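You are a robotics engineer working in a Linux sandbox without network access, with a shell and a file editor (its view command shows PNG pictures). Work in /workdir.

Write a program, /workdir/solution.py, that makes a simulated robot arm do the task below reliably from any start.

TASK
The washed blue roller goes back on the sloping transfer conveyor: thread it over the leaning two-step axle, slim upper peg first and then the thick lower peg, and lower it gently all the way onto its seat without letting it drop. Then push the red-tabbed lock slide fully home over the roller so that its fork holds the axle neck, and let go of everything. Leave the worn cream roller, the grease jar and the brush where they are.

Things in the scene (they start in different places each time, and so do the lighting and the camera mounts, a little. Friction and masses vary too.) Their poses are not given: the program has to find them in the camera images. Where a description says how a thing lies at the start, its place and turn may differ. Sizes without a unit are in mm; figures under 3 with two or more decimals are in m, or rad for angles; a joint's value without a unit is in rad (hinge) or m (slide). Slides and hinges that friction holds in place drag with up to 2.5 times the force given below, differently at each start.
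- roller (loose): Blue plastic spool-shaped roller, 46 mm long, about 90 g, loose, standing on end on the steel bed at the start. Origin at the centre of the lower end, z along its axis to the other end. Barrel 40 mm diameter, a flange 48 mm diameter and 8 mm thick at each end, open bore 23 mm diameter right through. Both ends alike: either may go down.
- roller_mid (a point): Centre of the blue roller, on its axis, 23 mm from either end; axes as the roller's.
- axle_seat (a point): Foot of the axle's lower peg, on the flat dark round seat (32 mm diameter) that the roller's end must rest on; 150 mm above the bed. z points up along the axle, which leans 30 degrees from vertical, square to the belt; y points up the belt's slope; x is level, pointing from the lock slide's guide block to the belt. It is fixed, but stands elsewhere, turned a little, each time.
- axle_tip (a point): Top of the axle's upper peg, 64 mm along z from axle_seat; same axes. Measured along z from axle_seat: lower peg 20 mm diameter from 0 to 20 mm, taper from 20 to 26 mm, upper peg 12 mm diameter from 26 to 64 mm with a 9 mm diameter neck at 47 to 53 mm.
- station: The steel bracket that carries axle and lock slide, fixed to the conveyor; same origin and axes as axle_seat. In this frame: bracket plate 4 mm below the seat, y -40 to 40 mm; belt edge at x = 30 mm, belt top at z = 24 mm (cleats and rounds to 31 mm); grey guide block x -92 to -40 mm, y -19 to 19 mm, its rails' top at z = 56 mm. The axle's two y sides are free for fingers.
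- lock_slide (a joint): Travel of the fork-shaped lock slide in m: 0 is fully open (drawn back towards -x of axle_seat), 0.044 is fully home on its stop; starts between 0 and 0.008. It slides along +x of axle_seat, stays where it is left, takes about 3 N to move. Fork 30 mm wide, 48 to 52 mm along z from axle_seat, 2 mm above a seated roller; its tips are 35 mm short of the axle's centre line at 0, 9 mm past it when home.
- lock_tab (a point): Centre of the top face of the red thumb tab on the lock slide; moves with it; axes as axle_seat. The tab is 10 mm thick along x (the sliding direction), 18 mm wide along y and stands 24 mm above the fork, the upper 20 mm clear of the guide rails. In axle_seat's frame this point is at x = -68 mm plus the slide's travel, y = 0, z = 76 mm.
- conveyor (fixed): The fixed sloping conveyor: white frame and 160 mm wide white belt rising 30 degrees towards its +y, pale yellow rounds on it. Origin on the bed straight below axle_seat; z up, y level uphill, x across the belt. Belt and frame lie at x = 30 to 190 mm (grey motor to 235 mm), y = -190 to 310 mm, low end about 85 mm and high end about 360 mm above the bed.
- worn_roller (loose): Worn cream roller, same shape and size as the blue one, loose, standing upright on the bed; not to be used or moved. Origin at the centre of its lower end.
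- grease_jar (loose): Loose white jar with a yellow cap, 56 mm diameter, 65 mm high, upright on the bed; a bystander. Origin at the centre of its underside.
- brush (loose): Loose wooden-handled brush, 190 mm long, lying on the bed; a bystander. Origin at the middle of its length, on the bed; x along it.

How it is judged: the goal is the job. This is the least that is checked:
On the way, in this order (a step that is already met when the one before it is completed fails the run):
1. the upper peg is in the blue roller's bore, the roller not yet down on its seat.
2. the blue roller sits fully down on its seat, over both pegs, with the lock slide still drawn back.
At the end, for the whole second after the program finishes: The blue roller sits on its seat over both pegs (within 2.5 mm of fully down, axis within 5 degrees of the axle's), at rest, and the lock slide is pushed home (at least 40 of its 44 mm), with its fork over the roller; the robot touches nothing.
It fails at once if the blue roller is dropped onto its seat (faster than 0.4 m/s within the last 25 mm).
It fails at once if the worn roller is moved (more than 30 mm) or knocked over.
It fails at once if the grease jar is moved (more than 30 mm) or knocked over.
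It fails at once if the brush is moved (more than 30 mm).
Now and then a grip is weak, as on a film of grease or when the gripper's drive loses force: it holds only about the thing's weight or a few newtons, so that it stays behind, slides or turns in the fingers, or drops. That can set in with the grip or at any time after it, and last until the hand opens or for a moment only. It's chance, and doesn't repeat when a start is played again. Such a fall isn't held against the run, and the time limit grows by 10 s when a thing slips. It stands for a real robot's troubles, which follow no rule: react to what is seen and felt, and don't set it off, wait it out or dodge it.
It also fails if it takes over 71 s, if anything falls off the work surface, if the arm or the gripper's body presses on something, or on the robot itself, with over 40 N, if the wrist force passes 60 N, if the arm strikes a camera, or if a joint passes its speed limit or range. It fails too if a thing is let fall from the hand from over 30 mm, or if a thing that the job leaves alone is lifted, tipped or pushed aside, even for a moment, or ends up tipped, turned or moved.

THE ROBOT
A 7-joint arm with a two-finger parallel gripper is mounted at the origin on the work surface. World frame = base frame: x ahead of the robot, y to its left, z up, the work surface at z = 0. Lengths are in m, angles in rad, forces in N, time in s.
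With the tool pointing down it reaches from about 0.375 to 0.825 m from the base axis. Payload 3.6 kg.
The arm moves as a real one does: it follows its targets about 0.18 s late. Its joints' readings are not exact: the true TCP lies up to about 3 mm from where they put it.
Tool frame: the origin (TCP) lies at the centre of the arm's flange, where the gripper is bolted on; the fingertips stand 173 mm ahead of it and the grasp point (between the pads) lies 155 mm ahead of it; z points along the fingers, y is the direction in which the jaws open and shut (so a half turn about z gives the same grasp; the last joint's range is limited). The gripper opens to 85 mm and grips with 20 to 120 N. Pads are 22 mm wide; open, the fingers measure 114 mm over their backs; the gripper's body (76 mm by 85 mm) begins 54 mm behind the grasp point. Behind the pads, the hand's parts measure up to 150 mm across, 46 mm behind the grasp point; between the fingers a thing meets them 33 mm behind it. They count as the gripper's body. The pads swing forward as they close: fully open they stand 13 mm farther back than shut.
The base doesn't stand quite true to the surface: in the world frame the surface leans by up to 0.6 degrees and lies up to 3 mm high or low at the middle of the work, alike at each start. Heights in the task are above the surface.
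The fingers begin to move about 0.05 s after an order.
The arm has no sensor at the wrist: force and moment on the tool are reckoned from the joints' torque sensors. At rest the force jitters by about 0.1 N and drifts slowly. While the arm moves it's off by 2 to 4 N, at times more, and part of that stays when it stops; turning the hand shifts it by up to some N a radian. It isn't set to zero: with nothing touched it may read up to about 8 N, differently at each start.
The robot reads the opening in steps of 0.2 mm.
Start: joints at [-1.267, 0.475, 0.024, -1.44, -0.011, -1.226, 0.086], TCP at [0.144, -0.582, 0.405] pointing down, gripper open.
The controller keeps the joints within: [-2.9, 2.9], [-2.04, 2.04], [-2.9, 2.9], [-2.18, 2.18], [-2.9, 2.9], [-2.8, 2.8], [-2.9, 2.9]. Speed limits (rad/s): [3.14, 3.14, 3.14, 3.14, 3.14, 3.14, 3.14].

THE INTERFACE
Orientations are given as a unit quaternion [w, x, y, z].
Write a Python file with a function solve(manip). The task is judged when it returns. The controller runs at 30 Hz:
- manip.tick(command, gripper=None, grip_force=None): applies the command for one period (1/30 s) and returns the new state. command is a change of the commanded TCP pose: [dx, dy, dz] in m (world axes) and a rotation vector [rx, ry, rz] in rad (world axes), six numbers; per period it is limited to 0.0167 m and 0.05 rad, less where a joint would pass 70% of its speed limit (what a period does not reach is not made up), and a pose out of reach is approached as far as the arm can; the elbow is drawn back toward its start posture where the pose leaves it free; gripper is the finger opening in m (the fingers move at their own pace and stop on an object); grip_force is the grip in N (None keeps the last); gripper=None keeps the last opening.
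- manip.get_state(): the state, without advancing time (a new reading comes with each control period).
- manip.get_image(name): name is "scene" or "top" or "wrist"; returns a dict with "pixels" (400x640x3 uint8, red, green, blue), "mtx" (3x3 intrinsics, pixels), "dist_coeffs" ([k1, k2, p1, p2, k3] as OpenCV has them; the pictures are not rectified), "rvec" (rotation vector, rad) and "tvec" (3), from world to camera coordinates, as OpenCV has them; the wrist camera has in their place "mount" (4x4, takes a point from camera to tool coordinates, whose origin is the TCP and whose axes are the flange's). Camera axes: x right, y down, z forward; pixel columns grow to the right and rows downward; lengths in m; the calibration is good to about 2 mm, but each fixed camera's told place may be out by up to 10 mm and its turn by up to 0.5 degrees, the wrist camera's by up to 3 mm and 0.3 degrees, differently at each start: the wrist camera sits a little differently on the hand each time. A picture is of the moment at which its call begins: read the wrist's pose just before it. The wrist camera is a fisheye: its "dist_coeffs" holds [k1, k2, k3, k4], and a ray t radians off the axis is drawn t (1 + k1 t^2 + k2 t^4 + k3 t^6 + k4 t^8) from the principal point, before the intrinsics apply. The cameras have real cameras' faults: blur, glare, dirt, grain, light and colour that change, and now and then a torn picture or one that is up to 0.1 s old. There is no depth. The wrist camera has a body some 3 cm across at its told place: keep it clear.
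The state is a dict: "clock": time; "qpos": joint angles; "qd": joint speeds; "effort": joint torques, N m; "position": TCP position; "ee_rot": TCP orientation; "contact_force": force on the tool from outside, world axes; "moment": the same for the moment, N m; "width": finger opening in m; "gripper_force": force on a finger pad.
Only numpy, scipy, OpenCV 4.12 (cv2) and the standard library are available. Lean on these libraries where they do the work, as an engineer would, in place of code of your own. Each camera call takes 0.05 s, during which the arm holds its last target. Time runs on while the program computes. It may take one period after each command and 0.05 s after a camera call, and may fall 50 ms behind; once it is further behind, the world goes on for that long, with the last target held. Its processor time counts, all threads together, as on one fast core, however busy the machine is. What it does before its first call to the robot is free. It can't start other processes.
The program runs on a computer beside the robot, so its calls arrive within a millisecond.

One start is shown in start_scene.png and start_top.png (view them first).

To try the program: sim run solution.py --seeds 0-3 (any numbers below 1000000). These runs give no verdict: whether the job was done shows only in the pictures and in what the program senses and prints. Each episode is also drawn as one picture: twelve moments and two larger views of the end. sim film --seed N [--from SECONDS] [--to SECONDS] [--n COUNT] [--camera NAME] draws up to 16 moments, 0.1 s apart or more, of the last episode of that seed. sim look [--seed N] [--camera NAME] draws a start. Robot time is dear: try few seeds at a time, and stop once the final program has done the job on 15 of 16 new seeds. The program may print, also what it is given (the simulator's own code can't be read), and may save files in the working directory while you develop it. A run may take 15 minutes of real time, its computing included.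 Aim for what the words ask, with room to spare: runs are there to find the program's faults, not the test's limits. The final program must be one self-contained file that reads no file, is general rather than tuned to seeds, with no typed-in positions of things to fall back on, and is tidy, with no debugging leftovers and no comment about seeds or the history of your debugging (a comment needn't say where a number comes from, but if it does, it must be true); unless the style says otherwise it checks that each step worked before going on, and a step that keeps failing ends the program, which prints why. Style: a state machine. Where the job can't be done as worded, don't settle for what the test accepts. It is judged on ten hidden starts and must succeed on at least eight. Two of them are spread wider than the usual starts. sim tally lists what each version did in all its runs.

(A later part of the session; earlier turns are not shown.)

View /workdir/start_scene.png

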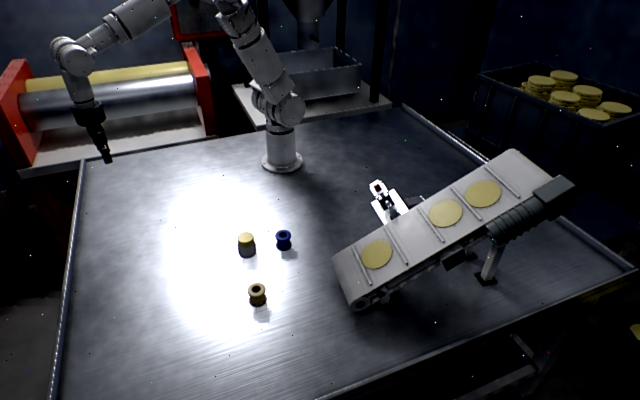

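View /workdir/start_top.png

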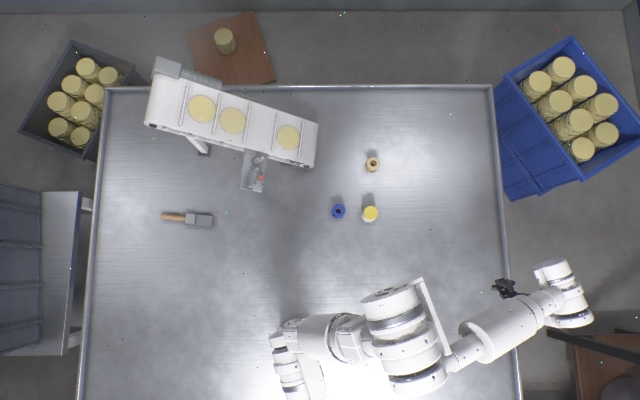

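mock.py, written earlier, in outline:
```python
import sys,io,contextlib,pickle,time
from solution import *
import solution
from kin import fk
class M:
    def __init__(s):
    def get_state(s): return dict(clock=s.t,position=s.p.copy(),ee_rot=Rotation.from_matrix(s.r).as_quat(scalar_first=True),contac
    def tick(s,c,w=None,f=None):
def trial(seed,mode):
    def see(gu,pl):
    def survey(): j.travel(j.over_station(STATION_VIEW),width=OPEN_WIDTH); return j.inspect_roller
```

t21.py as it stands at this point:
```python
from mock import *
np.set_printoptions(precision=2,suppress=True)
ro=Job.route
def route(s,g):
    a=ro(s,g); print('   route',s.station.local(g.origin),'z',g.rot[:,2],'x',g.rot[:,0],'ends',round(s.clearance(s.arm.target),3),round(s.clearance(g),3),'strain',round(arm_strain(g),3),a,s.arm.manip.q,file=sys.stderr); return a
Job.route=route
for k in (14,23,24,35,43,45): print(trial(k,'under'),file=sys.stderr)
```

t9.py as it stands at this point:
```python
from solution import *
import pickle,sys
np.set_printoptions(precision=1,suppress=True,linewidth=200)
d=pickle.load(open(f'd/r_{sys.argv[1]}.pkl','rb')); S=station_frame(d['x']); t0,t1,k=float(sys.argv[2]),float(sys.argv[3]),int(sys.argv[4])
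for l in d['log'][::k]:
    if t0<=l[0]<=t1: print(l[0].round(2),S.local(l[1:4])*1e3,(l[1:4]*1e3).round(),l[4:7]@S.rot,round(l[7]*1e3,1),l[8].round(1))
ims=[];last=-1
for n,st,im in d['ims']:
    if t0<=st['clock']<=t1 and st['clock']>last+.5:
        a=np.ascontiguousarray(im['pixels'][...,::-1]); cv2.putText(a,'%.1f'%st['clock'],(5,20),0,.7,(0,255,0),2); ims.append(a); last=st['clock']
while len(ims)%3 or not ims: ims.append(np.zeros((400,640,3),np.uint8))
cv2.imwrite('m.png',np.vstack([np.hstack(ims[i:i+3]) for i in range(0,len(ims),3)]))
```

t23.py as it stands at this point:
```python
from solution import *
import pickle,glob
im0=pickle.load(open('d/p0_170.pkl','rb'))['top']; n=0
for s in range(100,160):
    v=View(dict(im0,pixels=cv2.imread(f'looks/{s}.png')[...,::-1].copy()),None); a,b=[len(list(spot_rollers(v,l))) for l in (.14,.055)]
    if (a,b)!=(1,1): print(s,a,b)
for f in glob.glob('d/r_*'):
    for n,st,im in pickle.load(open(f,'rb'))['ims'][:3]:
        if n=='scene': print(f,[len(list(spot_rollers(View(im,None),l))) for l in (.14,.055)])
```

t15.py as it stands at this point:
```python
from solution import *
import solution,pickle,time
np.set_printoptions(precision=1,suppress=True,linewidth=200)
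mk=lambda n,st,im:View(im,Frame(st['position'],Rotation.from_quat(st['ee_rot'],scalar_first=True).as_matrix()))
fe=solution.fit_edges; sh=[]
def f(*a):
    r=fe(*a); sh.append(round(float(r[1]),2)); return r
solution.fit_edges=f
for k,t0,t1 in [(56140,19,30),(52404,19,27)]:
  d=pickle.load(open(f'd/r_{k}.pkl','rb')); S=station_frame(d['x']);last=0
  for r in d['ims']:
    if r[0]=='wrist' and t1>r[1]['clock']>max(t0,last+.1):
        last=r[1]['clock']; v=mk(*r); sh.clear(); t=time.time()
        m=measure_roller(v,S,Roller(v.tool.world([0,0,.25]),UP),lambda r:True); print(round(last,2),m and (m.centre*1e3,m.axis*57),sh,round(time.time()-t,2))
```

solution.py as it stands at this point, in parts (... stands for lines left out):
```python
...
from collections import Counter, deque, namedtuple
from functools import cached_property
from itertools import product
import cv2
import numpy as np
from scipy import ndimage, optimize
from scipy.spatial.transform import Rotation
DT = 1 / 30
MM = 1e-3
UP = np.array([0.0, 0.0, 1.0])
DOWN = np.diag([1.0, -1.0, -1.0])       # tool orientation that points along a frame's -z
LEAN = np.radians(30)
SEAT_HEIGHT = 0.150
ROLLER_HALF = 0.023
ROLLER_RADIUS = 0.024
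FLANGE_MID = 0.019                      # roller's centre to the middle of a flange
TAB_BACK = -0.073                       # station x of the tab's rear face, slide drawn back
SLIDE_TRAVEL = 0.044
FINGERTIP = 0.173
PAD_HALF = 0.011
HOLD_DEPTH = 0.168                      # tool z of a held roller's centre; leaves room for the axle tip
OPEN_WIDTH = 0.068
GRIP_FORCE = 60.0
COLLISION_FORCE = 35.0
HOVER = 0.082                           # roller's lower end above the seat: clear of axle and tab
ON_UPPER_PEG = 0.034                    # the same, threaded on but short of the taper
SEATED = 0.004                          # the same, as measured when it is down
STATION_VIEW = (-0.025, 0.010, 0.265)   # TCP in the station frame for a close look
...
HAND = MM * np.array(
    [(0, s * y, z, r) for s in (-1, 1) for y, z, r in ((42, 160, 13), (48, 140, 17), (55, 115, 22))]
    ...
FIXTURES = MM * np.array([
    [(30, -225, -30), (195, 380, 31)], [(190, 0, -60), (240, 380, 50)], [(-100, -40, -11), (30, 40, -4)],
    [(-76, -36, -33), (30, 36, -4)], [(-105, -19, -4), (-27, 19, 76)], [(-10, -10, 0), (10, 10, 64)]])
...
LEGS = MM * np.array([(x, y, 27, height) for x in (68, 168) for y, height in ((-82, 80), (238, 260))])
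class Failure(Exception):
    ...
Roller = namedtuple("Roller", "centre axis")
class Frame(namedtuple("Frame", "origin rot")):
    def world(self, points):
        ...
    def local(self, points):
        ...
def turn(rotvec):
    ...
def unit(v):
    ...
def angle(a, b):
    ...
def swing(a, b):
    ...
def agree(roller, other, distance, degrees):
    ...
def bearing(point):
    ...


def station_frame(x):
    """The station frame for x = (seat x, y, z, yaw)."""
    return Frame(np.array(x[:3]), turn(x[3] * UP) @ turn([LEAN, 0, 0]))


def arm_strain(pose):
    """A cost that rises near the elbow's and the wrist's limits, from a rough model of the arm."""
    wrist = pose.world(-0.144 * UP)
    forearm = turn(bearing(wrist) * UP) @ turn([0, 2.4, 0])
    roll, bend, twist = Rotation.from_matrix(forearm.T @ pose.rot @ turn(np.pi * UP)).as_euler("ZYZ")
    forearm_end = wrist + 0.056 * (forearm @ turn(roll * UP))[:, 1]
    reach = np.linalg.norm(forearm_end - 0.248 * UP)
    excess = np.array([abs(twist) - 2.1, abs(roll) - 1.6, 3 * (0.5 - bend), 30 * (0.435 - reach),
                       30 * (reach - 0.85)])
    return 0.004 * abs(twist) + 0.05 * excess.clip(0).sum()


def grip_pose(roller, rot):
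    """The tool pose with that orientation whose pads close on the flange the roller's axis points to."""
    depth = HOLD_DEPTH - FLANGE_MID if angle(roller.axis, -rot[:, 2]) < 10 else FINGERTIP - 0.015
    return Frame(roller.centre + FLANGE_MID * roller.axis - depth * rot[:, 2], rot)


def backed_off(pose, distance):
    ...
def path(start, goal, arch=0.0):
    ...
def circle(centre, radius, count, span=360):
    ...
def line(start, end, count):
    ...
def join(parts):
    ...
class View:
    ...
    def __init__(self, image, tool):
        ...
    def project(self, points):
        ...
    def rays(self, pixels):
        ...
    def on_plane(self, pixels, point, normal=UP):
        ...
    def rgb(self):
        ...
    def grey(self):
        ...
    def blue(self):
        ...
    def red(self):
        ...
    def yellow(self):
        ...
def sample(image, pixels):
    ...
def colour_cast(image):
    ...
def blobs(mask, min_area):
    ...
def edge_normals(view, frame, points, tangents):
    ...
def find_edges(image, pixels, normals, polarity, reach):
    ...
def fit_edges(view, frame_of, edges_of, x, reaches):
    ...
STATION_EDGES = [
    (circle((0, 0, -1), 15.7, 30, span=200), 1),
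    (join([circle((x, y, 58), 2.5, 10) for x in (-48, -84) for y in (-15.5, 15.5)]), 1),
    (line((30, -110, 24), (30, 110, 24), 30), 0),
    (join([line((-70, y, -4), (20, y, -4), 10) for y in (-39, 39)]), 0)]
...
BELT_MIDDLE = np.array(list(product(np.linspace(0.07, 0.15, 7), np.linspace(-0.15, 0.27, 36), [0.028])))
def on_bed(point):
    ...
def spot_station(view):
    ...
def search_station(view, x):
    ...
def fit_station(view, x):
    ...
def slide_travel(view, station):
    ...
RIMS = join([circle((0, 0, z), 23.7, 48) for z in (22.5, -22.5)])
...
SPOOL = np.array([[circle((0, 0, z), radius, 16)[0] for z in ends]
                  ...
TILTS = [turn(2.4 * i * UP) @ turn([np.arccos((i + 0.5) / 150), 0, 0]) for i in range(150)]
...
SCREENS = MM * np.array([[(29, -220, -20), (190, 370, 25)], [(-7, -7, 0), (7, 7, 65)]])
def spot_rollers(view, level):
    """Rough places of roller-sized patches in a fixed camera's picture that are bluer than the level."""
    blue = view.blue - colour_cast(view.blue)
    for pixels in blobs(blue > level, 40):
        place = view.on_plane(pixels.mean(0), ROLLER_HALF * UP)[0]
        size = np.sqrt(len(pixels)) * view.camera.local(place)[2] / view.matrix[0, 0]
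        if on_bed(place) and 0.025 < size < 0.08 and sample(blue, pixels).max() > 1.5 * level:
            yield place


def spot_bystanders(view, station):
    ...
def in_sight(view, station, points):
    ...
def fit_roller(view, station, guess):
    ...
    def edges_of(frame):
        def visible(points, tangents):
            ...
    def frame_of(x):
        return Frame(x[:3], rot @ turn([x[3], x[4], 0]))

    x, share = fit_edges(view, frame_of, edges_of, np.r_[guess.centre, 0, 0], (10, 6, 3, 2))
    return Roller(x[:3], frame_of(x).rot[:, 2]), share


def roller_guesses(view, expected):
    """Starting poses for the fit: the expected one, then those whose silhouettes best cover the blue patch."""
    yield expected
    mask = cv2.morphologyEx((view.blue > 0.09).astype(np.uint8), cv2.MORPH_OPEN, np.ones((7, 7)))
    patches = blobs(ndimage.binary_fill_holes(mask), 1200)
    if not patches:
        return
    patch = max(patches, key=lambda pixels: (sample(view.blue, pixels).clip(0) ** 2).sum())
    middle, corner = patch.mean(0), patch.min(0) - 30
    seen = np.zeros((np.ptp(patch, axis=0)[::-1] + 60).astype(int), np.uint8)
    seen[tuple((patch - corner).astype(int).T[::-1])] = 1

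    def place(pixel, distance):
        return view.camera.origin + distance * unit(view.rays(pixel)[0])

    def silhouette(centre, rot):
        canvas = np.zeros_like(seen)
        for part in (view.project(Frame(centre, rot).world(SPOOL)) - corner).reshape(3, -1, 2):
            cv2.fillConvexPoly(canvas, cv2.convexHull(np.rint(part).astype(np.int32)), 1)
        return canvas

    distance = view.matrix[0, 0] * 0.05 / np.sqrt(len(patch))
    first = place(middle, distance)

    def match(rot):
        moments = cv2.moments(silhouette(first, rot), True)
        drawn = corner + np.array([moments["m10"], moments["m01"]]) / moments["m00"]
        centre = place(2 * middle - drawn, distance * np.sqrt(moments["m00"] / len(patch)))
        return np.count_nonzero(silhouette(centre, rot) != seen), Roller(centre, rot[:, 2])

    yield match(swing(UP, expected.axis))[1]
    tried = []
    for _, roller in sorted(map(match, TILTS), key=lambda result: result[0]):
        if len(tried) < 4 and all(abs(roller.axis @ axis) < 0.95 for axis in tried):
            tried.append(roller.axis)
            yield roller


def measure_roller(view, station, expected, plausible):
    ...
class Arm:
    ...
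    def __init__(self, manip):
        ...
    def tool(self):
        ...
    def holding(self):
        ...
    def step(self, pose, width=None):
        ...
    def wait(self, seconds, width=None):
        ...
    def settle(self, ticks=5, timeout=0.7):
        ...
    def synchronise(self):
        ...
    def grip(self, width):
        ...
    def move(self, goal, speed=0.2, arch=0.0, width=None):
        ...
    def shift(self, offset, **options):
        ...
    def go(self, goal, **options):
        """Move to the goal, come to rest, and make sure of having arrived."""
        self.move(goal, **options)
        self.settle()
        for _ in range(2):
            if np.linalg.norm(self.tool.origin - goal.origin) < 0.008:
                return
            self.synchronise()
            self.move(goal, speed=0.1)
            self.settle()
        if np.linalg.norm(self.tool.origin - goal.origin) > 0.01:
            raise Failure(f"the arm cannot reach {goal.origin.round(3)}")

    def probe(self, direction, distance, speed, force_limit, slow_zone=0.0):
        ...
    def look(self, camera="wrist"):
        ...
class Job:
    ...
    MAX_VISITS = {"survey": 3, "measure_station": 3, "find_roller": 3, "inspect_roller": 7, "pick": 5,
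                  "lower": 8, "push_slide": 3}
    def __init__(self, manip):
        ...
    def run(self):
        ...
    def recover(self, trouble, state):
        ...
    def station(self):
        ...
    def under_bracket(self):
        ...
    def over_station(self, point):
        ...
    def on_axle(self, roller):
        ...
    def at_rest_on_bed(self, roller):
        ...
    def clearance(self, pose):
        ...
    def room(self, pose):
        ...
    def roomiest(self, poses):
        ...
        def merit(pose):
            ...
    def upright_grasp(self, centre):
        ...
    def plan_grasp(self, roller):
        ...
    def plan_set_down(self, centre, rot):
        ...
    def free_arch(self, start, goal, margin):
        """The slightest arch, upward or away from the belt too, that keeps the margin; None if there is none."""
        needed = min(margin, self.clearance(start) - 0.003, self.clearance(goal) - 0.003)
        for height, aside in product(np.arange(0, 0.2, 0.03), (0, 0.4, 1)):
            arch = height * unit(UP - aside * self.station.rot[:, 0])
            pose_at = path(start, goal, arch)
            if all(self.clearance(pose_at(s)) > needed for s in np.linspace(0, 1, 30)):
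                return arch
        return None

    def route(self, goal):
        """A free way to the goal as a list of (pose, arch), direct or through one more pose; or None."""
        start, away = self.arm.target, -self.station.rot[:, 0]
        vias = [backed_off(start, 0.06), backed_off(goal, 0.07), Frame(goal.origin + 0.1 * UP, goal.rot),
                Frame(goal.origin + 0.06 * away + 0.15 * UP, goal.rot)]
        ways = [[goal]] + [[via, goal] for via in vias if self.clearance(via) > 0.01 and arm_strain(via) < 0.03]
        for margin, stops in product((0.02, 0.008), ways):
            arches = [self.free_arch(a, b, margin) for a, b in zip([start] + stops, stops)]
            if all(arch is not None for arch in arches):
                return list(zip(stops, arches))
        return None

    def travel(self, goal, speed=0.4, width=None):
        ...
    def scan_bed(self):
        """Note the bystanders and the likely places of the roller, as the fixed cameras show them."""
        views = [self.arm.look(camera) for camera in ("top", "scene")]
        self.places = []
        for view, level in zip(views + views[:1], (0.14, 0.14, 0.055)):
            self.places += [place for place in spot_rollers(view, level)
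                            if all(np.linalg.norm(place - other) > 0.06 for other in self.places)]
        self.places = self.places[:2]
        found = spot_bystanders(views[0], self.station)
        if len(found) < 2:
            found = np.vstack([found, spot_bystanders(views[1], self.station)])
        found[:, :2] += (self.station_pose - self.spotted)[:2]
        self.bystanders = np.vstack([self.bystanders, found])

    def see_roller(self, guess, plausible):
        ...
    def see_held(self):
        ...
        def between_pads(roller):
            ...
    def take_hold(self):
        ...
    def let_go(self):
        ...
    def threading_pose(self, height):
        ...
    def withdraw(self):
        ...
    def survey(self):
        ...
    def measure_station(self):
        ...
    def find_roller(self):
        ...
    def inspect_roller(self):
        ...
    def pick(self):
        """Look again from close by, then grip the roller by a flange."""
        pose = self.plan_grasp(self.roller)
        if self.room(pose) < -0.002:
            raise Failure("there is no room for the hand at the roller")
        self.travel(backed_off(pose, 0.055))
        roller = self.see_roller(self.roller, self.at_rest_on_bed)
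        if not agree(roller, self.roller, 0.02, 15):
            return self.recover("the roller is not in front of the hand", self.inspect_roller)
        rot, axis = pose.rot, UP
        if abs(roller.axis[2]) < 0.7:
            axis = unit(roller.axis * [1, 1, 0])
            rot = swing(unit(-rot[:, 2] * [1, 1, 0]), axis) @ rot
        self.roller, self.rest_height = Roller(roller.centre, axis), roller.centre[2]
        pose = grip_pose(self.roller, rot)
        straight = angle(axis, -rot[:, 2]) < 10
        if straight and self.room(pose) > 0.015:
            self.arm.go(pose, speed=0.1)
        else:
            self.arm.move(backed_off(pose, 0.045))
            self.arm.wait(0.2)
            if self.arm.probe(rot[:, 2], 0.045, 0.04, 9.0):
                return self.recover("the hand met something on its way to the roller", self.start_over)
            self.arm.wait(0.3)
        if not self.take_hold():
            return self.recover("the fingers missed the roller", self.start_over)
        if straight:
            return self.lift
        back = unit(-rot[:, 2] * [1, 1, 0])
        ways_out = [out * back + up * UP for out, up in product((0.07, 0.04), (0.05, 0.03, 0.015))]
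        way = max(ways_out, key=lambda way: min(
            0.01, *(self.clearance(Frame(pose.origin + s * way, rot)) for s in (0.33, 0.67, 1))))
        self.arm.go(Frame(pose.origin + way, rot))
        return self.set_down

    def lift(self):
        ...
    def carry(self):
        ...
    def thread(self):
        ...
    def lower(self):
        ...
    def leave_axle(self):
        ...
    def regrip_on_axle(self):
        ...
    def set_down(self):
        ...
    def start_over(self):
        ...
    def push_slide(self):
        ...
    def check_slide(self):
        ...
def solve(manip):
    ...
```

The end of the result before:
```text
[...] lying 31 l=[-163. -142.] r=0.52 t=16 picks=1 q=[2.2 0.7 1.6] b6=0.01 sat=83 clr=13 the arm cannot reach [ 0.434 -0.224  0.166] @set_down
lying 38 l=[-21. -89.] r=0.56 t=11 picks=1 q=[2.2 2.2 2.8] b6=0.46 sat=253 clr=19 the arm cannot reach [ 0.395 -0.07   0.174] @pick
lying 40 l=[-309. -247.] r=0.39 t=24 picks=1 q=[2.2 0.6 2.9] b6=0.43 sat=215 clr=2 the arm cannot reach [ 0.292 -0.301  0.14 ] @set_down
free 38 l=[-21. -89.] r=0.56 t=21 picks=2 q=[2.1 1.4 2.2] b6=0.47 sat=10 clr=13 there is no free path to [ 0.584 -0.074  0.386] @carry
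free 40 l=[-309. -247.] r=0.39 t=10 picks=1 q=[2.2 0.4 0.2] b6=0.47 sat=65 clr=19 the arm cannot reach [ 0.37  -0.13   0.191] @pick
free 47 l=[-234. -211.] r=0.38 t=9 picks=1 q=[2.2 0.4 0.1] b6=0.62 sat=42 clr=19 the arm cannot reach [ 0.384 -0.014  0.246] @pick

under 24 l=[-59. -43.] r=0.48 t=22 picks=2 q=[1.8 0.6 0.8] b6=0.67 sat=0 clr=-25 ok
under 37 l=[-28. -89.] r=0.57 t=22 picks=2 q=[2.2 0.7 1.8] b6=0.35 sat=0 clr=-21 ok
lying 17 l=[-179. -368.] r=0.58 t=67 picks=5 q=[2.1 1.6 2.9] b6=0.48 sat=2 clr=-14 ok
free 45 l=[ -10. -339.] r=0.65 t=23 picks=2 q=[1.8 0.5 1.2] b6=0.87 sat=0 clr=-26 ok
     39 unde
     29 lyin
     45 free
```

```bash
cd /workdir; python3 - <<'E'
s=open('solution.py').read()
def rep(a,b):
    global s
    assert s.count(a)==1,(a,s.count(a)); s=s.replace(a,b)
rep("product((0.07, 0.04), (0.05, 0.03, 0.015))","product((0.07, 0.04, 0), (0.05, 0.03, 0.015))")
rep('''    """Rough places of roller-sized patches in a fixed camera's picture that are bluer than the level."""''','''    """Rough places of roller-sized patches in a fixed camera's picture above that blueness, bluest first."""''')
rep("for pixels in blobs(blue > level, 40):","for pixels in sorted(blobs(blue > level, 40), key=lambda pixels: -sample(blue, pixels).max()):")
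rep('''                Frame(goal.origin + 0.06 * away + 0.15 * UP, goal.rot)]''','''                *(Frame(end.origin + 0.06 * away + 0.15 * UP, end.rot) for end in (goal, start))]''')
open('solution.py','w').write(s)
E
cat > t21.py <<'E'
from mock import *
np.set_printoptions(precision=2,suppress=True)
ro=Job.route
def route(s,g):
    a=ro(s,g); print('   route',s.station.local(s.arm.target.origin),s.station.local(g.origin),'z',g.rot[:,2],'ends',round(s.clearance(s.arm.target),3),round(s.clearance(g),3),a and len(a),file=sys.stderr); return a
Job.route=route
for k,m in ((38,'free'),(45,'free'),(24,'under'),(37,'under')): print(trial(k,m),file=sys.stderr)
E
python3 t21.py 2>&1; cat > t23.py <<'E'
from solution import *
import pickle,glob
im0=pickle.load(open('d/p0_170.pkl','rb'))['top']; n=0
for s in (102,108,110,115,125,135,139,148,149,152,156):
    v=View(dict(im0,pixels=cv2.imread(f'looks/{s}.png')[...,::-1].copy()),None); print(s,[p[:2].round(3) for p in spot_rollers(v,.055)])
E
python3 t23.py; cat solution.py harness.py > dev.py; sim run dev.py --seeds 142,123 | cut -c1-150
```

```text
   route [-0.48 -0.4   0.52] [-0.03  0.01  0.27] z [-0.05  0.5  -0.87] ends 0.468 0.019 1
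   route [-0.03  0.01  0.27] [-0.15 -0.1   0.18] z [ 0.45  0.38 -0.81] ends 0.019 0.037 1
   route [-0.03  0.01  0.27] [-0.15 -0.1   0.18] z [ 0.45  0.38 -0.81] ends 0.019 0.037 1
   route [-0.15 -0.1   0.18] [-0.12 -0.11  0.14] z [ 0.45  0.38 -0.81] ends 0.037 0.023 1
   route [-0.15 -0.12  0.15] [-0.12 -0.13  0.11] z [ 0.51  0.29 -0.81] ends 0.044 0.035 1
   route [-0.15 -0.13  0.15] [-0.04 -0.05  0.17] z [ 0.  0. -1.] ends 0.047 0.025 1
   route [-0.15 -0.13  0.15] [-0.04 -0.05  0.17] z [ 0.  0. -1.] ends 0.047 0.025 1
   route [-0.04 -0.05  0.17] [-0.04 -0.07  0.15] z [ 0.  0. -1.] ends 0.025 0.025 1
   route [-0.04 -0.05  0.18] [0.   0.   0.27] z [-0.05  0.5  -0.87] ends 0.021 0.007 None
free 38 l=[-21. -89.] r=0.56 t=21 picks=2 q=[2.1 1.4 2.2] b6=0.47 sat=10 clr=13 there is no free path to [ 0.58 -0.07  0.39] @carry
   route [-0.52 -0.44  0.55] [-0.03  0.01  0.27] z [-0.06  0.5  -0.87] ends 0.479 0.019 1
   route [-0.03  0.01  0.27] [ 0.02 -0.15  0.24] z [-0.07 -0.37 -0.93] ends 0.019 0.052 1
   route [-0.03  0.01  0.27] [ 0.02 -0.15  0.24] z [-0.07 -0.37 -0.93] ends 0.019 0.052 1
   route [ 0.02 -0.15  0.24] [ 0.01 -0.18  0.21] z [-0.07 -0.37 -0.93] ends 0.052 0.015 1
   route [ 0.01 -0.2   0.22] [ 0.08 -0.29  0.23] z [-0.36  0.1  -0.93] ends 0.006 0.023 1
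   route [ 0.11 -0.28  0.26] [ 0.03 -0.23  0.29] z [ 0.  0. -1.] ends 0.052 0.062 1
   route [ 0.11 -0.28  0.26] [ 0.03 -0.23  0.29] z [ 0.  0. -1.] ends 0.052 0.062 1
   route [ 0.03 -0.23  0.29] [ 0.03 -0.25  0.25] z [ 0.  0. -1.] ends 0.062 0.032 1
   route [ 0.03 -0.23  0.28] [-0.   -0.    0.27] z [-0.06  0.5  -0.87] ends 0.037 0.007 1
free 45 l=[ -10. -339.] r=0.65 t=23 picks=2 q=[1.8 0.5 1.2] b6=0.87 sat=0 clr=4 ok
   route [-0.41 -0.39  0.52] [-0.03  0.01  0.27] z [-0.01  0.5  -0.87] ends 0.471 0.019 1
   route [-0.03  0.01  0.27] [-0.03 -0.12  0.23] z [-0.1   0.58 -0.81] ends 0.019 0.04 1
   route [-0.03  0.01  0.27] [-0.03 -0.12  0.23] z [-0.1   0.58 -0.81] ends 0.019 0.04 1
   route [-0.03 -0.12  0.23] [-0.04 -0.11  0.14] z [-0.1   0.58 -0.81] ends 0.04 0.004 1
   route [-0.04 -0.09  0.11] [-0.1   0.19 -0.07] z [ 0.29 -0.51 -0.81] ends 0.009 0.052 None
under 24 l=[-59. -43.] r=0.48 t=10 picks=1 q=[1.8 0.6 0.8] b6=1.08 sat=0 clr=1 there is no free path to [0.43 0.22 0.18] @set_down
   route [-0.31 -0.51  0.59] [-0.02  0.01  0.26] z [ 0.12  0.49 -0.87] ends 0.352 0.019 1
   route [-0.02  0.01  0.27] [-0.1  -0.07  0.19] z [ 0.32  0.19 -0.93] ends 0.019 0.022 1
   route [-0.02  0.01  0.27] [-0.1  -0.07  0.19] z [ 0.32  0.19 -0.93] ends 0.019 0.022 1
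   route [-0.1  -0.07  0.19] [-0.09 -0.08  0.15] z [ 0.32  0.19 -0.93] ends 0.022 0.021 1
   route [-0.07 -0.08  0.12] [-0.12 -0.22  0.19] z [ 0.32  0.19 -0.93] ends 0.01 0.017 1
   route [-0.13 -0.22  0.22] [-0.07 -0.14  0.24] z [ 0.  0. -1.] ends 0.044 0.068 1
   route [-0.13 -0.22  0.22] [-0.07 -0.14  0.24] z [ 0.  0. -1.] ends 0.044 0.068 1
   route [-0.07 -0.14  0.24] [-0.07 -0.16  0.2 ] z [ 0.  0. -1.] ends 0.068 0.041 1
   route [-0.07 -0.15  0.23] [ 0.   -0.    0.27] z [ 0.12  0.49 -0.87] ends 0.032 0.007 1
under 37 l=[-28. -89.] r=0.57 t=23 picks=2 q=[2.  0.7 1.5] b6=0.35 sat=0 clr=5 ok
102 [array([ 0.381, -0.271]), array([0.542, 0.276])]
108 [array([ 0.511, -0.143])]
110 [array([ 0.475, -0.251])]
115 [array([ 0.555, -0.289])]
125 [array([ 0.591, -0.176])]
135 [array([ 0.516, -0.258]), array([0.867, 0.634])]
139 [array([ 0.458, -0.127]), array([ 0.102, -0.674])]
148 [array([ 0.49 , -0.329])]
149 [array([ 0.338, -0.217]), array([ 0.882, -0.64 ]), array([ 0.896, -0.495])]
152 [array([ 0.528, -0.263])]
156 [array([ 0.459, -0.28 ])]
seed 142: stopped at 32.98 s: the arm or the gripper's body pressed on something with over 40 N (arm upper2 on station_c0) (32.98 s, 1.18 s of it whil
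  peaks (forces smoothed over 0.04 s; joint_speed as a share of its limit): {'wrist_N': 3.62, 'joint_speed': 0.72}
  printed:
      0.0 s  survey
      0.1 s  measure_station
      5.6 s  inspect_roller
                none [0.96, 0.98, 0.98, 0.99, 0.34, 0.38, 0.33, 0.24, 0.31, 0.39, 0.43, 0.32, 0.27, 0.22, 0.15, 0.39, 0.33, 0.35, 0.34, 0.28, 0.37, 0.
             the roller is not seen resting on the bed
     10.4 s  find_roller
     10.7 s  inspect_roller
                none [0.11, 0.07, 0.09, 0.06]
             the roller is not seen resting on the bed
     13.6 s  find_roller
     23.3 s  inspect_roller
    key 11034 station [557.8  -2.2 152.3] 12.3 by 52 q max [2.8 1.9 1.8 2.2 1.6 2.5 2.9] q6 -0.37
seed 123: ran (48.03 s, 0.23 s of it while the program computed)
  peaks (forces smoothed over 0.04 s; joint_speed as a share of its limit): {'wrist_N': 17.03, 'joint_speed': 0.28}
  printed:
      0.0 s  survey
      0.2 s  measure_station
      6.1 s  inspect_roller
                tool [ 13.7   7.2 268.7] 36.8 st [ -85.4 -156.7  -59.6] w 68.0 0 [0.96, 0.96, 0.94, 0.95, 0.96, 0.93]
      9.1 s  pick
                tool [  8.3  -0.6 228.4] 36.7 st [ -85.5 -156.9  -58.5] w 68.0 0 [0.84, 0.91]
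     15.3 s  set_down
                tool [ 12.9  -0.6 171.5] 36.8 st [ -75.7 -193.    20.9] w 45.2 61 [0.91, 0.87]
     18.3 s  start_over
     19.6 s  inspect_roller
                tool [ -5.7   0.9 271.2] 0.5 st [ -80.2 -219.5  -24.3] w 68.0 0 [0.94, 0.94]
     23.3 s  pick
                tool [  1.6   0.3 221.2] 0.5 st [ -79.9 -219.3  -23. ] w 68.0 0 [0.95, 0.95]
     26.8 s  lift
                tool [  1.3  -0.7 167.1] 0.4 st [ -79.8 -218.4  -22.6] w 45.6 61 [0.96, 0.96]
                tool [  1.3  -0.6 167.3] 0.2 st [ -78.6 -212.7  -12.7] w 45.6 61 [0.89, 0.9]
     28.8 s  carry
                tool [  1.4  -0.5 167.4] 0.3 st [ -0.1   1.8 103.9] w 45.4 63 [0.83, 0.78]
     30.8 s  thread
     33.5 s  lower
                tool [  2.3  -0.  166.4] 1.0 st [ 0.9 -0.1 57.8] w 45.4 61 [0.76, 0.77]
     36.9 s  lower
                tool [  0.2  -0.6 168.4] 0.9 st [-1.7 -1.4 21.4] w 45.4 62 [0.84, 0.84]
     37.0 s  leave_axle
                tool [ 13.6  11.  254.5] 0.5 st [-0.7 -1.1 21. ] w 68.0 0 [0.87, 0.91]
     39.7 s  push_slide
     46.6 s  check_slide
    Done: the roller is on its seat and the slide is home (44.0 mm).
    key 29729 station [640.5  21.7 153.7] -7.2 by 13 q max [1.3 0.8 0.5 1.9 0.9 1.4 1.2] q6 -0.65
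seed 123 drawn, picture: /workdir/pics/film_32_123.png
seed 142 drawn, picture: /workdir/pics/film_32_142.png
2 run
```

```bash
cd /workdir; python3 t9.py 11034 0 33 1000; python3 - <<'E'
import pickle,numpy as np
np.set_printoptions(precision=2,suppress=True,linewidth=200)
d=pickle.load(open(f'd/r_11034.pkl','rb'));L=d['log']
for l in L[::18]:
    if 5<l[0]: print(l[0].round(2),(l[1:4]*1e3).round(),l[9:16])
E
```

View /workdir/m.png

```text
0.18 [-523.3 -289.1  458. ] [ 148. -582.  404.] [-1.  -0.3 -0.3] 85.4 0.0
5.03 [ 555. -128.  388.] [-0.47  0.47  0.31 -1.48  0.34 -1.43 -0.47]
5.87 [ 556. -129.  387.] [-0.46  0.48  0.29 -1.47  0.35 -1.44 -0.48]
6.47 [ 536. -117.  396.] [-0.42  0.43  0.26 -1.52  0.3  -1.44 -0.52]
7.07 [460. -55. 421.] [-0.25  0.25  0.24 -1.73  0.07 -1.43 -0.62]
7.67 [405.  55. 393.] [ 0.09  0.18  0.29 -1.98 -0.35 -1.36 -0.57]
8.27 [424. 175. 293.] [ 0.42  0.44  0.3  -2.06 -0.79 -1.34 -0.42]
8.87 [460. 239. 217.] [ 0.59  0.68  0.2  -1.96 -1.02 -1.34 -0.41]
9.47 [469. 241. 205.] [ 0.66  0.72  0.1  -1.93 -1.02 -1.3  -0.44]
11.1 [468. 244. 205.] [ 0.72  0.73  0.02 -1.92 -0.98 -1.26 -0.47]
11.7 [394. 315. 226.] [ 0.84  0.64  0.08 -1.89 -0.65 -1.23 -0.37]
12.3 [239. 463. 272.] [ 1.08  0.49  0.17 -1.81 -0.18 -1.02  0.01]
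12.9 [191. 509. 290.] [ 1.19  0.47  0.15 -1.78 -0.08 -0.9   0.16]
13.8 [192. 509. 291.] [ 1.22  0.47  0.11 -1.77 -0.06 -0.9   0.14]
14.4 [191. 495. 291.] [ 1.24  0.46  0.07 -1.8  -0.04 -0.89  0.15]
15.0 [188. 401. 303.] [ 1.27  0.32 -0.04 -2.    0.02 -0.83  0.26]
15.6 [180. 247. 314.] [ 1.8   0.24 -0.78 -2.18  0.25 -0.82  0.25]
16.2 [193. 126. 332.] [ 1.62  1.04 -1.7  -2.18  0.95 -1.41 -0.83]
16.8 [ 207. -108.  373.] [ 0.71  0.89 -1.71 -2.13  0.79 -1.35 -1.08]
17.4 [ 198. -292.  392.] [ 0.05  0.76 -1.44 -1.86  0.68 -1.32 -0.89]
18.0 [ 193. -377.  400.] [-0.23  0.68 -1.2  -1.69  0.56 -1.32 -0.64]
18.6 [ 195. -391.  404.] [-0.3   0.57 -1.03 -1.68  0.43 -1.28 -0.5 ]
19.2 [ 194. -391.  403.] [-0.36  0.49 -0.89 -1.7   0.32 -1.24 -0.4 ]
19.8 [ 194. -395.  402.] [-0.43  0.43 -0.76 -1.71  0.24 -1.23 -0.32]
20.4 [ 185. -425.  404.] [-0.58  0.42 -0.64 -1.67  0.21 -1.22 -0.27]
21.0 [ 173. -478.  403.] [-0.76  0.46 -0.53 -1.58  0.21 -1.22 -0.21]
21.6 [ 160. -533.  404.] [-0.91  0.51 -0.43 -1.47  0.2  -1.23 -0.14]
22.2 [ 151. -570.  404.] [-1.02  0.54 -0.34 -1.39  0.18 -1.24 -0.08]
22.8 [ 149. -582.  402.] [-1.08  0.54 -0.27 -1.38  0.15 -1.24 -0.04]
23.86 [ 148. -582.  404.] [-1.12  0.52 -0.21 -1.39  0.11 -1.24 -0.01]
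24.46 [ 152. -567.  406.] [-1.13  0.49 -0.17 -1.43  0.12 -1.22  0.06]
25.06 [ 174. -490.  411.] [-1.07  0.35 -0.16 -1.62  0.24 -1.15  0.32]
25.66 [ 225. -339.  416.] [-0.86  0.06 -0.14 -1.95  0.44 -0.89  0.9 ]
26.26 [ 263. -219.  414.] [-0.09 -0.13 -0.45 -2.18  0.15 -0.48  1.92]
26.86 [ 333. -179.  436.] [ 0.15 -0.09 -0.45 -2.18 -0.33 -0.37  2.88]
27.46 [ 379. -145.  479.] [-1.13 -0.31  0.81 -2.18  0.13 -0.42  2.86]
28.06 [401. -92. 467.] [-1.52 -0.59  1.18 -2.18  0.56 -0.45  2.82]
28.66 [403. -88. 465.] [-1.53 -0.61  1.19 -2.18  0.58 -0.45  2.84]
29.26 [403. -88. 465.] [-1.53 -0.61  1.19 -2.18  0.59 -0.45  2.84]
29.86 [402. -82. 463.] [-1.56 -0.65  1.2  -2.18  0.64 -0.46  2.82]
30.46 [404. -59. 456.] [-1.6  -0.77  1.22 -2.18  0.77 -0.51  2.8 ]
31.06 [405. -22. 443.] [-1.64 -0.96  1.22 -2.18  0.9  -0.6   2.86]
31.66 [406.  31. 425.] [-1.74 -1.3   1.11 -2.14  1.11 -0.89  2.89]
32.26 [404.  80. 416.] [-2.25 -1.83  0.44 -2.02  1.44 -1.76  2.89]
32.86 [373. 110. 405.] [-2.71 -1.84 -0.21 -1.94  1.55 -2.38  2.89]
```

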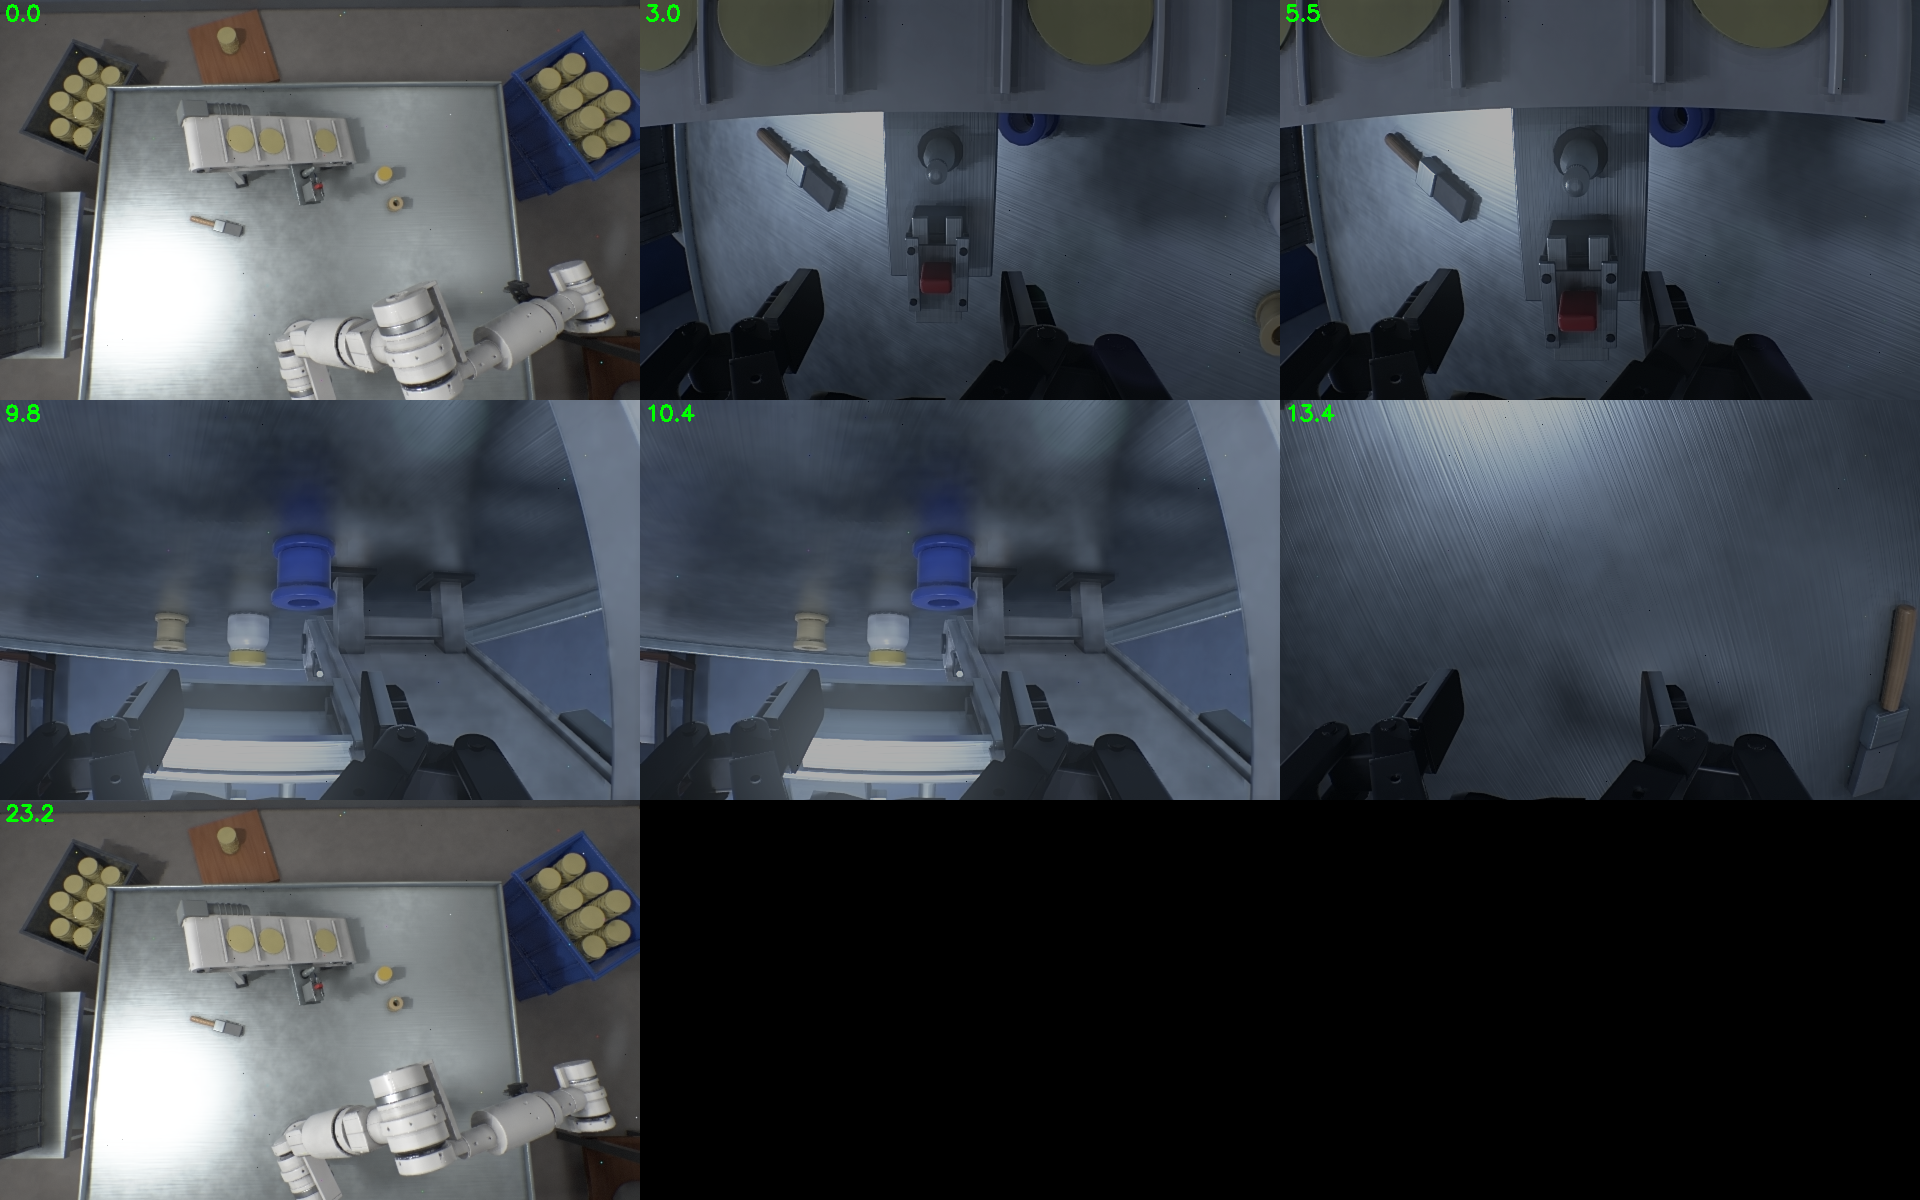

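```bash
cd /workdir; python3 - <<'E'
s=open('solution.py').read()
def rep(a,b):
    global s
    assert s.count(a)==1,(a,s.count(a)); s=s.replace(a,b)
def span(a,b,new):
    global s
    i=s.index(a); j=s.index(b,i); s=s[:i]+new+s[j:]
span("def arm_strain","def grip_pose",'''def posture(pose):
    """From a rough model of the arm: the wrist's three angles, and the forearm's end's distance from the shoulder."""
    wrist = pose.world(-0.144 * UP)
    forearm = turn(bearing(wrist) * UP) @ turn([0, 2.4, 0])
    roll, bend, twist = Rotation.from_matrix(forearm.T @ pose.rot @ turn(np.pi * UP)).as_euler("ZYZ")
    forearm_end = wrist + 0.056 * (forearm @ turn(roll * UP))[:, 1]
    return abs(roll), bend, abs(twist), np.linalg.norm(forearm_end - 0.248 * UP)


def reachable(pose):
    roll, bend, twist, reach = posture(pose)
    return 0.375 < reach < 0.88 and (bend < 0.4 or (roll < 2.4 and twist < 2.75))


def arm_strain(pose):
    """A cost that rises near the elbow's and the wrist's limits."""
    roll, bend, twist, reach = posture(pose)
    excess = np.array([twist - 2.1, roll - 1.6, 3 * (0.5 - bend), 30 * (0.435 - reach), 30 * (reach - 0.85)])
    return 0.004 * twist + 0.05 * excess.clip(0).sum()


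''')
rep('''            pose_at = path(start, goal, arch)
            if all(self.clearance(pose_at(s)) > needed for s in np.linspace(0, 1, 30)):
''','''            poses = map(path(start, goal, arch), np.linspace(0, 1, 30)[1:-1])
            if all(self.clearance(pose) > needed and reachable(pose) for pose in poses):
''')
rep('''direct or through one more pose; or None."""''','''direct or through other poses; or None."""''')
rep('''        ways = [[goal]] + [[via, goal] for via in vias if self.clearance(via) > 0.01 and arm_strain(via) < 0.03]
''','''        vias = [via for via in vias if self.clearance(via) > 0.01 and arm_strain(via) < 0.03]
        hub = Frame(turn(bearing(self.station_pose) * UP) @ [0.5, 0, 0.48], turn(bearing(self.station_pose) * UP) @ DOWN)
        ways = [[goal]] + [[via, goal] for via in vias + [hub]]
''')
rep('''direct or through other poses; or None."""''','''direct or through one more pose; or None."""''')
rep('''        hub = Frame(turn(bearing(self.station_pose) * UP) @ [0.5, 0, 0.48], turn(bearing(self.station_pose) * UP) @ DOWN)
''','''        ahead = turn(bearing(self.station_pose) * UP)
        hub = Frame(ahead @ [0.48, 0, 0.48], ahead @ DOWN)      # an easy posture, high in front of the station
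''')
rep("for margin, stops in product((0.02, 0.008), ways):","for margin, stops in product((0.02, 0.006), ways):")
rep('''            if np.linalg.norm(self.tool.origin - goal.origin) < 0.008:
                return
''','''            if not 0.008 < np.linalg.norm(self.tool.origin - goal.origin) < 0.08:
                break
''')
rep('''        self.bystanders = np.vstack([self.bystanders, found])
''','''        new = [c for c in found if (np.linalg.norm(self.bystanders[:, :2] - c[:2], axis=1) > 0.02).all()]
        self.bystanders = np.vstack([self.bystanders, *new])
''')
rep('''def roller_guesses(view, expected):
    """Starting poses for the fit: the expected one, then those whose silhouettes best cover the blue patch."""
    yield expected
    mask = cv2.morphologyEx((view.blue > 0.09).astype(np.uint8), cv2.MORPH_OPEN, np.ones((7, 7)))
''','''def roller_guesses(view, expected):
    """Starting poses for the fit. A strict colour test sheds reflections; a loose one keeps washed-out parts."""
    yield expected
    for level in (0.09, 0.55 * np.percentile(view.blue, 99.5)):
        yield from silhouette_matches(view, expected, level)


def silhouette_matches(view, expected, level):
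    """The few poses whose silhouettes best cover the main patch above that blueness."""
    mask = cv2.morphologyEx((view.blue > level).astype(np.uint8), cv2.MORPH_OPEN, np.ones((7, 7)))
''')
rep("A strict colour test sheds reflections; a loose one keeps washed-out parts.","A loose colour test keeps washed-out parts; a strict one sheds reflections.")
rep("for level in (0.09, 0.55 * np.percentile(view.blue, 99.5)):","for level in (0.09, max(0.12, 0.6 * np.percentile(view.blue, 99.5))):")
rep("    if not patches:\n        return\n    patch = max","    if not patches:\n        return\n    patch = max")
open('solution.py','w').write(s)
E
cat > t24.py <<'E'
exec(open('t15.py').read().split('for k,t0')[0])
for k,t0,t1 in [(11034,9,14),(52404,22,23),(56140,26,27.1)]:
  d=pickle.load(open(f'd/r_{k}.pkl','rb')); S=station_frame(d['x'])
  for r in d['ims']:
    if r[0]=='wrist' and t1>r[1]['clock']>t0:
        v=mk(*r); sh.clear(); t=time.time()
        m=measure_roller(v,S,Roller(v.tool.world([0.05,0,.25]),UP),lambda r:True); print(round(r[1]['clock'],2),m and (S.local(m.centre)*1e3,m.axis*57),sh,round(time.time()-t,2))
E
python3 t24.py; time OMP_NUM_THREADS=1 python3 mock.py 48 under lying free > o.txt 2>&1; grep -v ' ok$' o.txt | grep -v 'no room for'; echo; grep -E 'clr=-' o.txt | grep ' ok$'; grep ' ok$' o.txt | cut -c1-4 | uniq -c
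```

```text
9.8 (array([ 11.7, -87.9, -96.5]), array([-1.8,  5.2, 56.7])) [0.32, 0.38, 0.33, 0.24, 0.31, 0.39, 1.0] 0.39
9.92 (array([ 11.8, -88.3, -96.4]), array([-1.7,  5.4, 56.7])) [0.39, 0.32, 0.27, 0.22, 0.15, 0.39, 0.99] 0.36
10.12 (array([ 11.9, -87.9, -96.5]), array([-1.8,  5.2, 56.7])) [0.38, 0.35, 0.34, 0.28, 0.37, 0.22, 0.85] 0.39
10.41 (array([ 11.7, -88.1, -96.5]), array([-1.8,  5.2, 56.7])) [0.3, 0.38, 0.36, 0.26, 0.33, 0.35, 0.97] 0.38
13.4 None [0.12] 0.09
13.45 None [0.13] 0.08
13.5 None [0.16] 0.08
13.55 None [0.12] 0.08
22.38 (array([  43.2, -327.7,   42.6]), array([54.4, 17.1,  1.6])) [0.37, 0.4, 0.39, 0.38, 0.26, 0.25, 0.32, 0.38, 0.39, 0.45, 0.84] 0.56
22.43 (array([  43.4, -327.4,   42.6]), array([54.4, 17. ,  1.4])) [0.27, 0.45, 0.33, 0.33, 0.34, 0.26, 0.37, 0.34, 0.4, 0.5, 0.8] 0.54
multiprocessing.pool.RemoteTraceback: 
"""
Traceback (most recent call last):
  File "/workdir/mock.py", line 47, in trial
    try: j.run()
         ~~~~~^^
  File "/workdir/solution.py", line 628, in run
    state = state()
  File "/workdir/solution.py", line 850, in find_roller
    self.scan_bed()
    ~~~~~~~~~~~~~^^
  File "/workdir/solution.py", line 753, in scan_bed
    views = [self.arm.look(camera) for camera in ("top", "scene")]
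             ~~~~~~~~~~~~~^^^^^^^^
  File "/workdir/solution.py", line 594, in look
    return View(self.manip.get_image(camera), self.tool)
                ^^^^^^^^^^^^^^^^^^^^
AttributeError: 'M' object has no attribute 'get_image'. Did you mean: 'get_state'?
"""

The above exception was the direct cause of the following exception:

Traceback (most recent call last):
  File "/workdir/mock.py", line 52, in <module>
    with Pool(4) as p: print('\n'.join(p.starmap(trial,[(s,m) for m in sys.argv[2:] for s in range(int(sys.argv[1]))])))
                                       ~~~~~~~~~^^^^^^^^^^^^^^^^^^^^^^^^^^^^^^^^^^^^^^^^^^^^^^^^^^^^^^^^^^^^^^^^^^^^^^
AttributeError: 'M' object has no attribute 'get_image'


real	0m48.888s
user	3m0.800s
sys	0m0.107s
```

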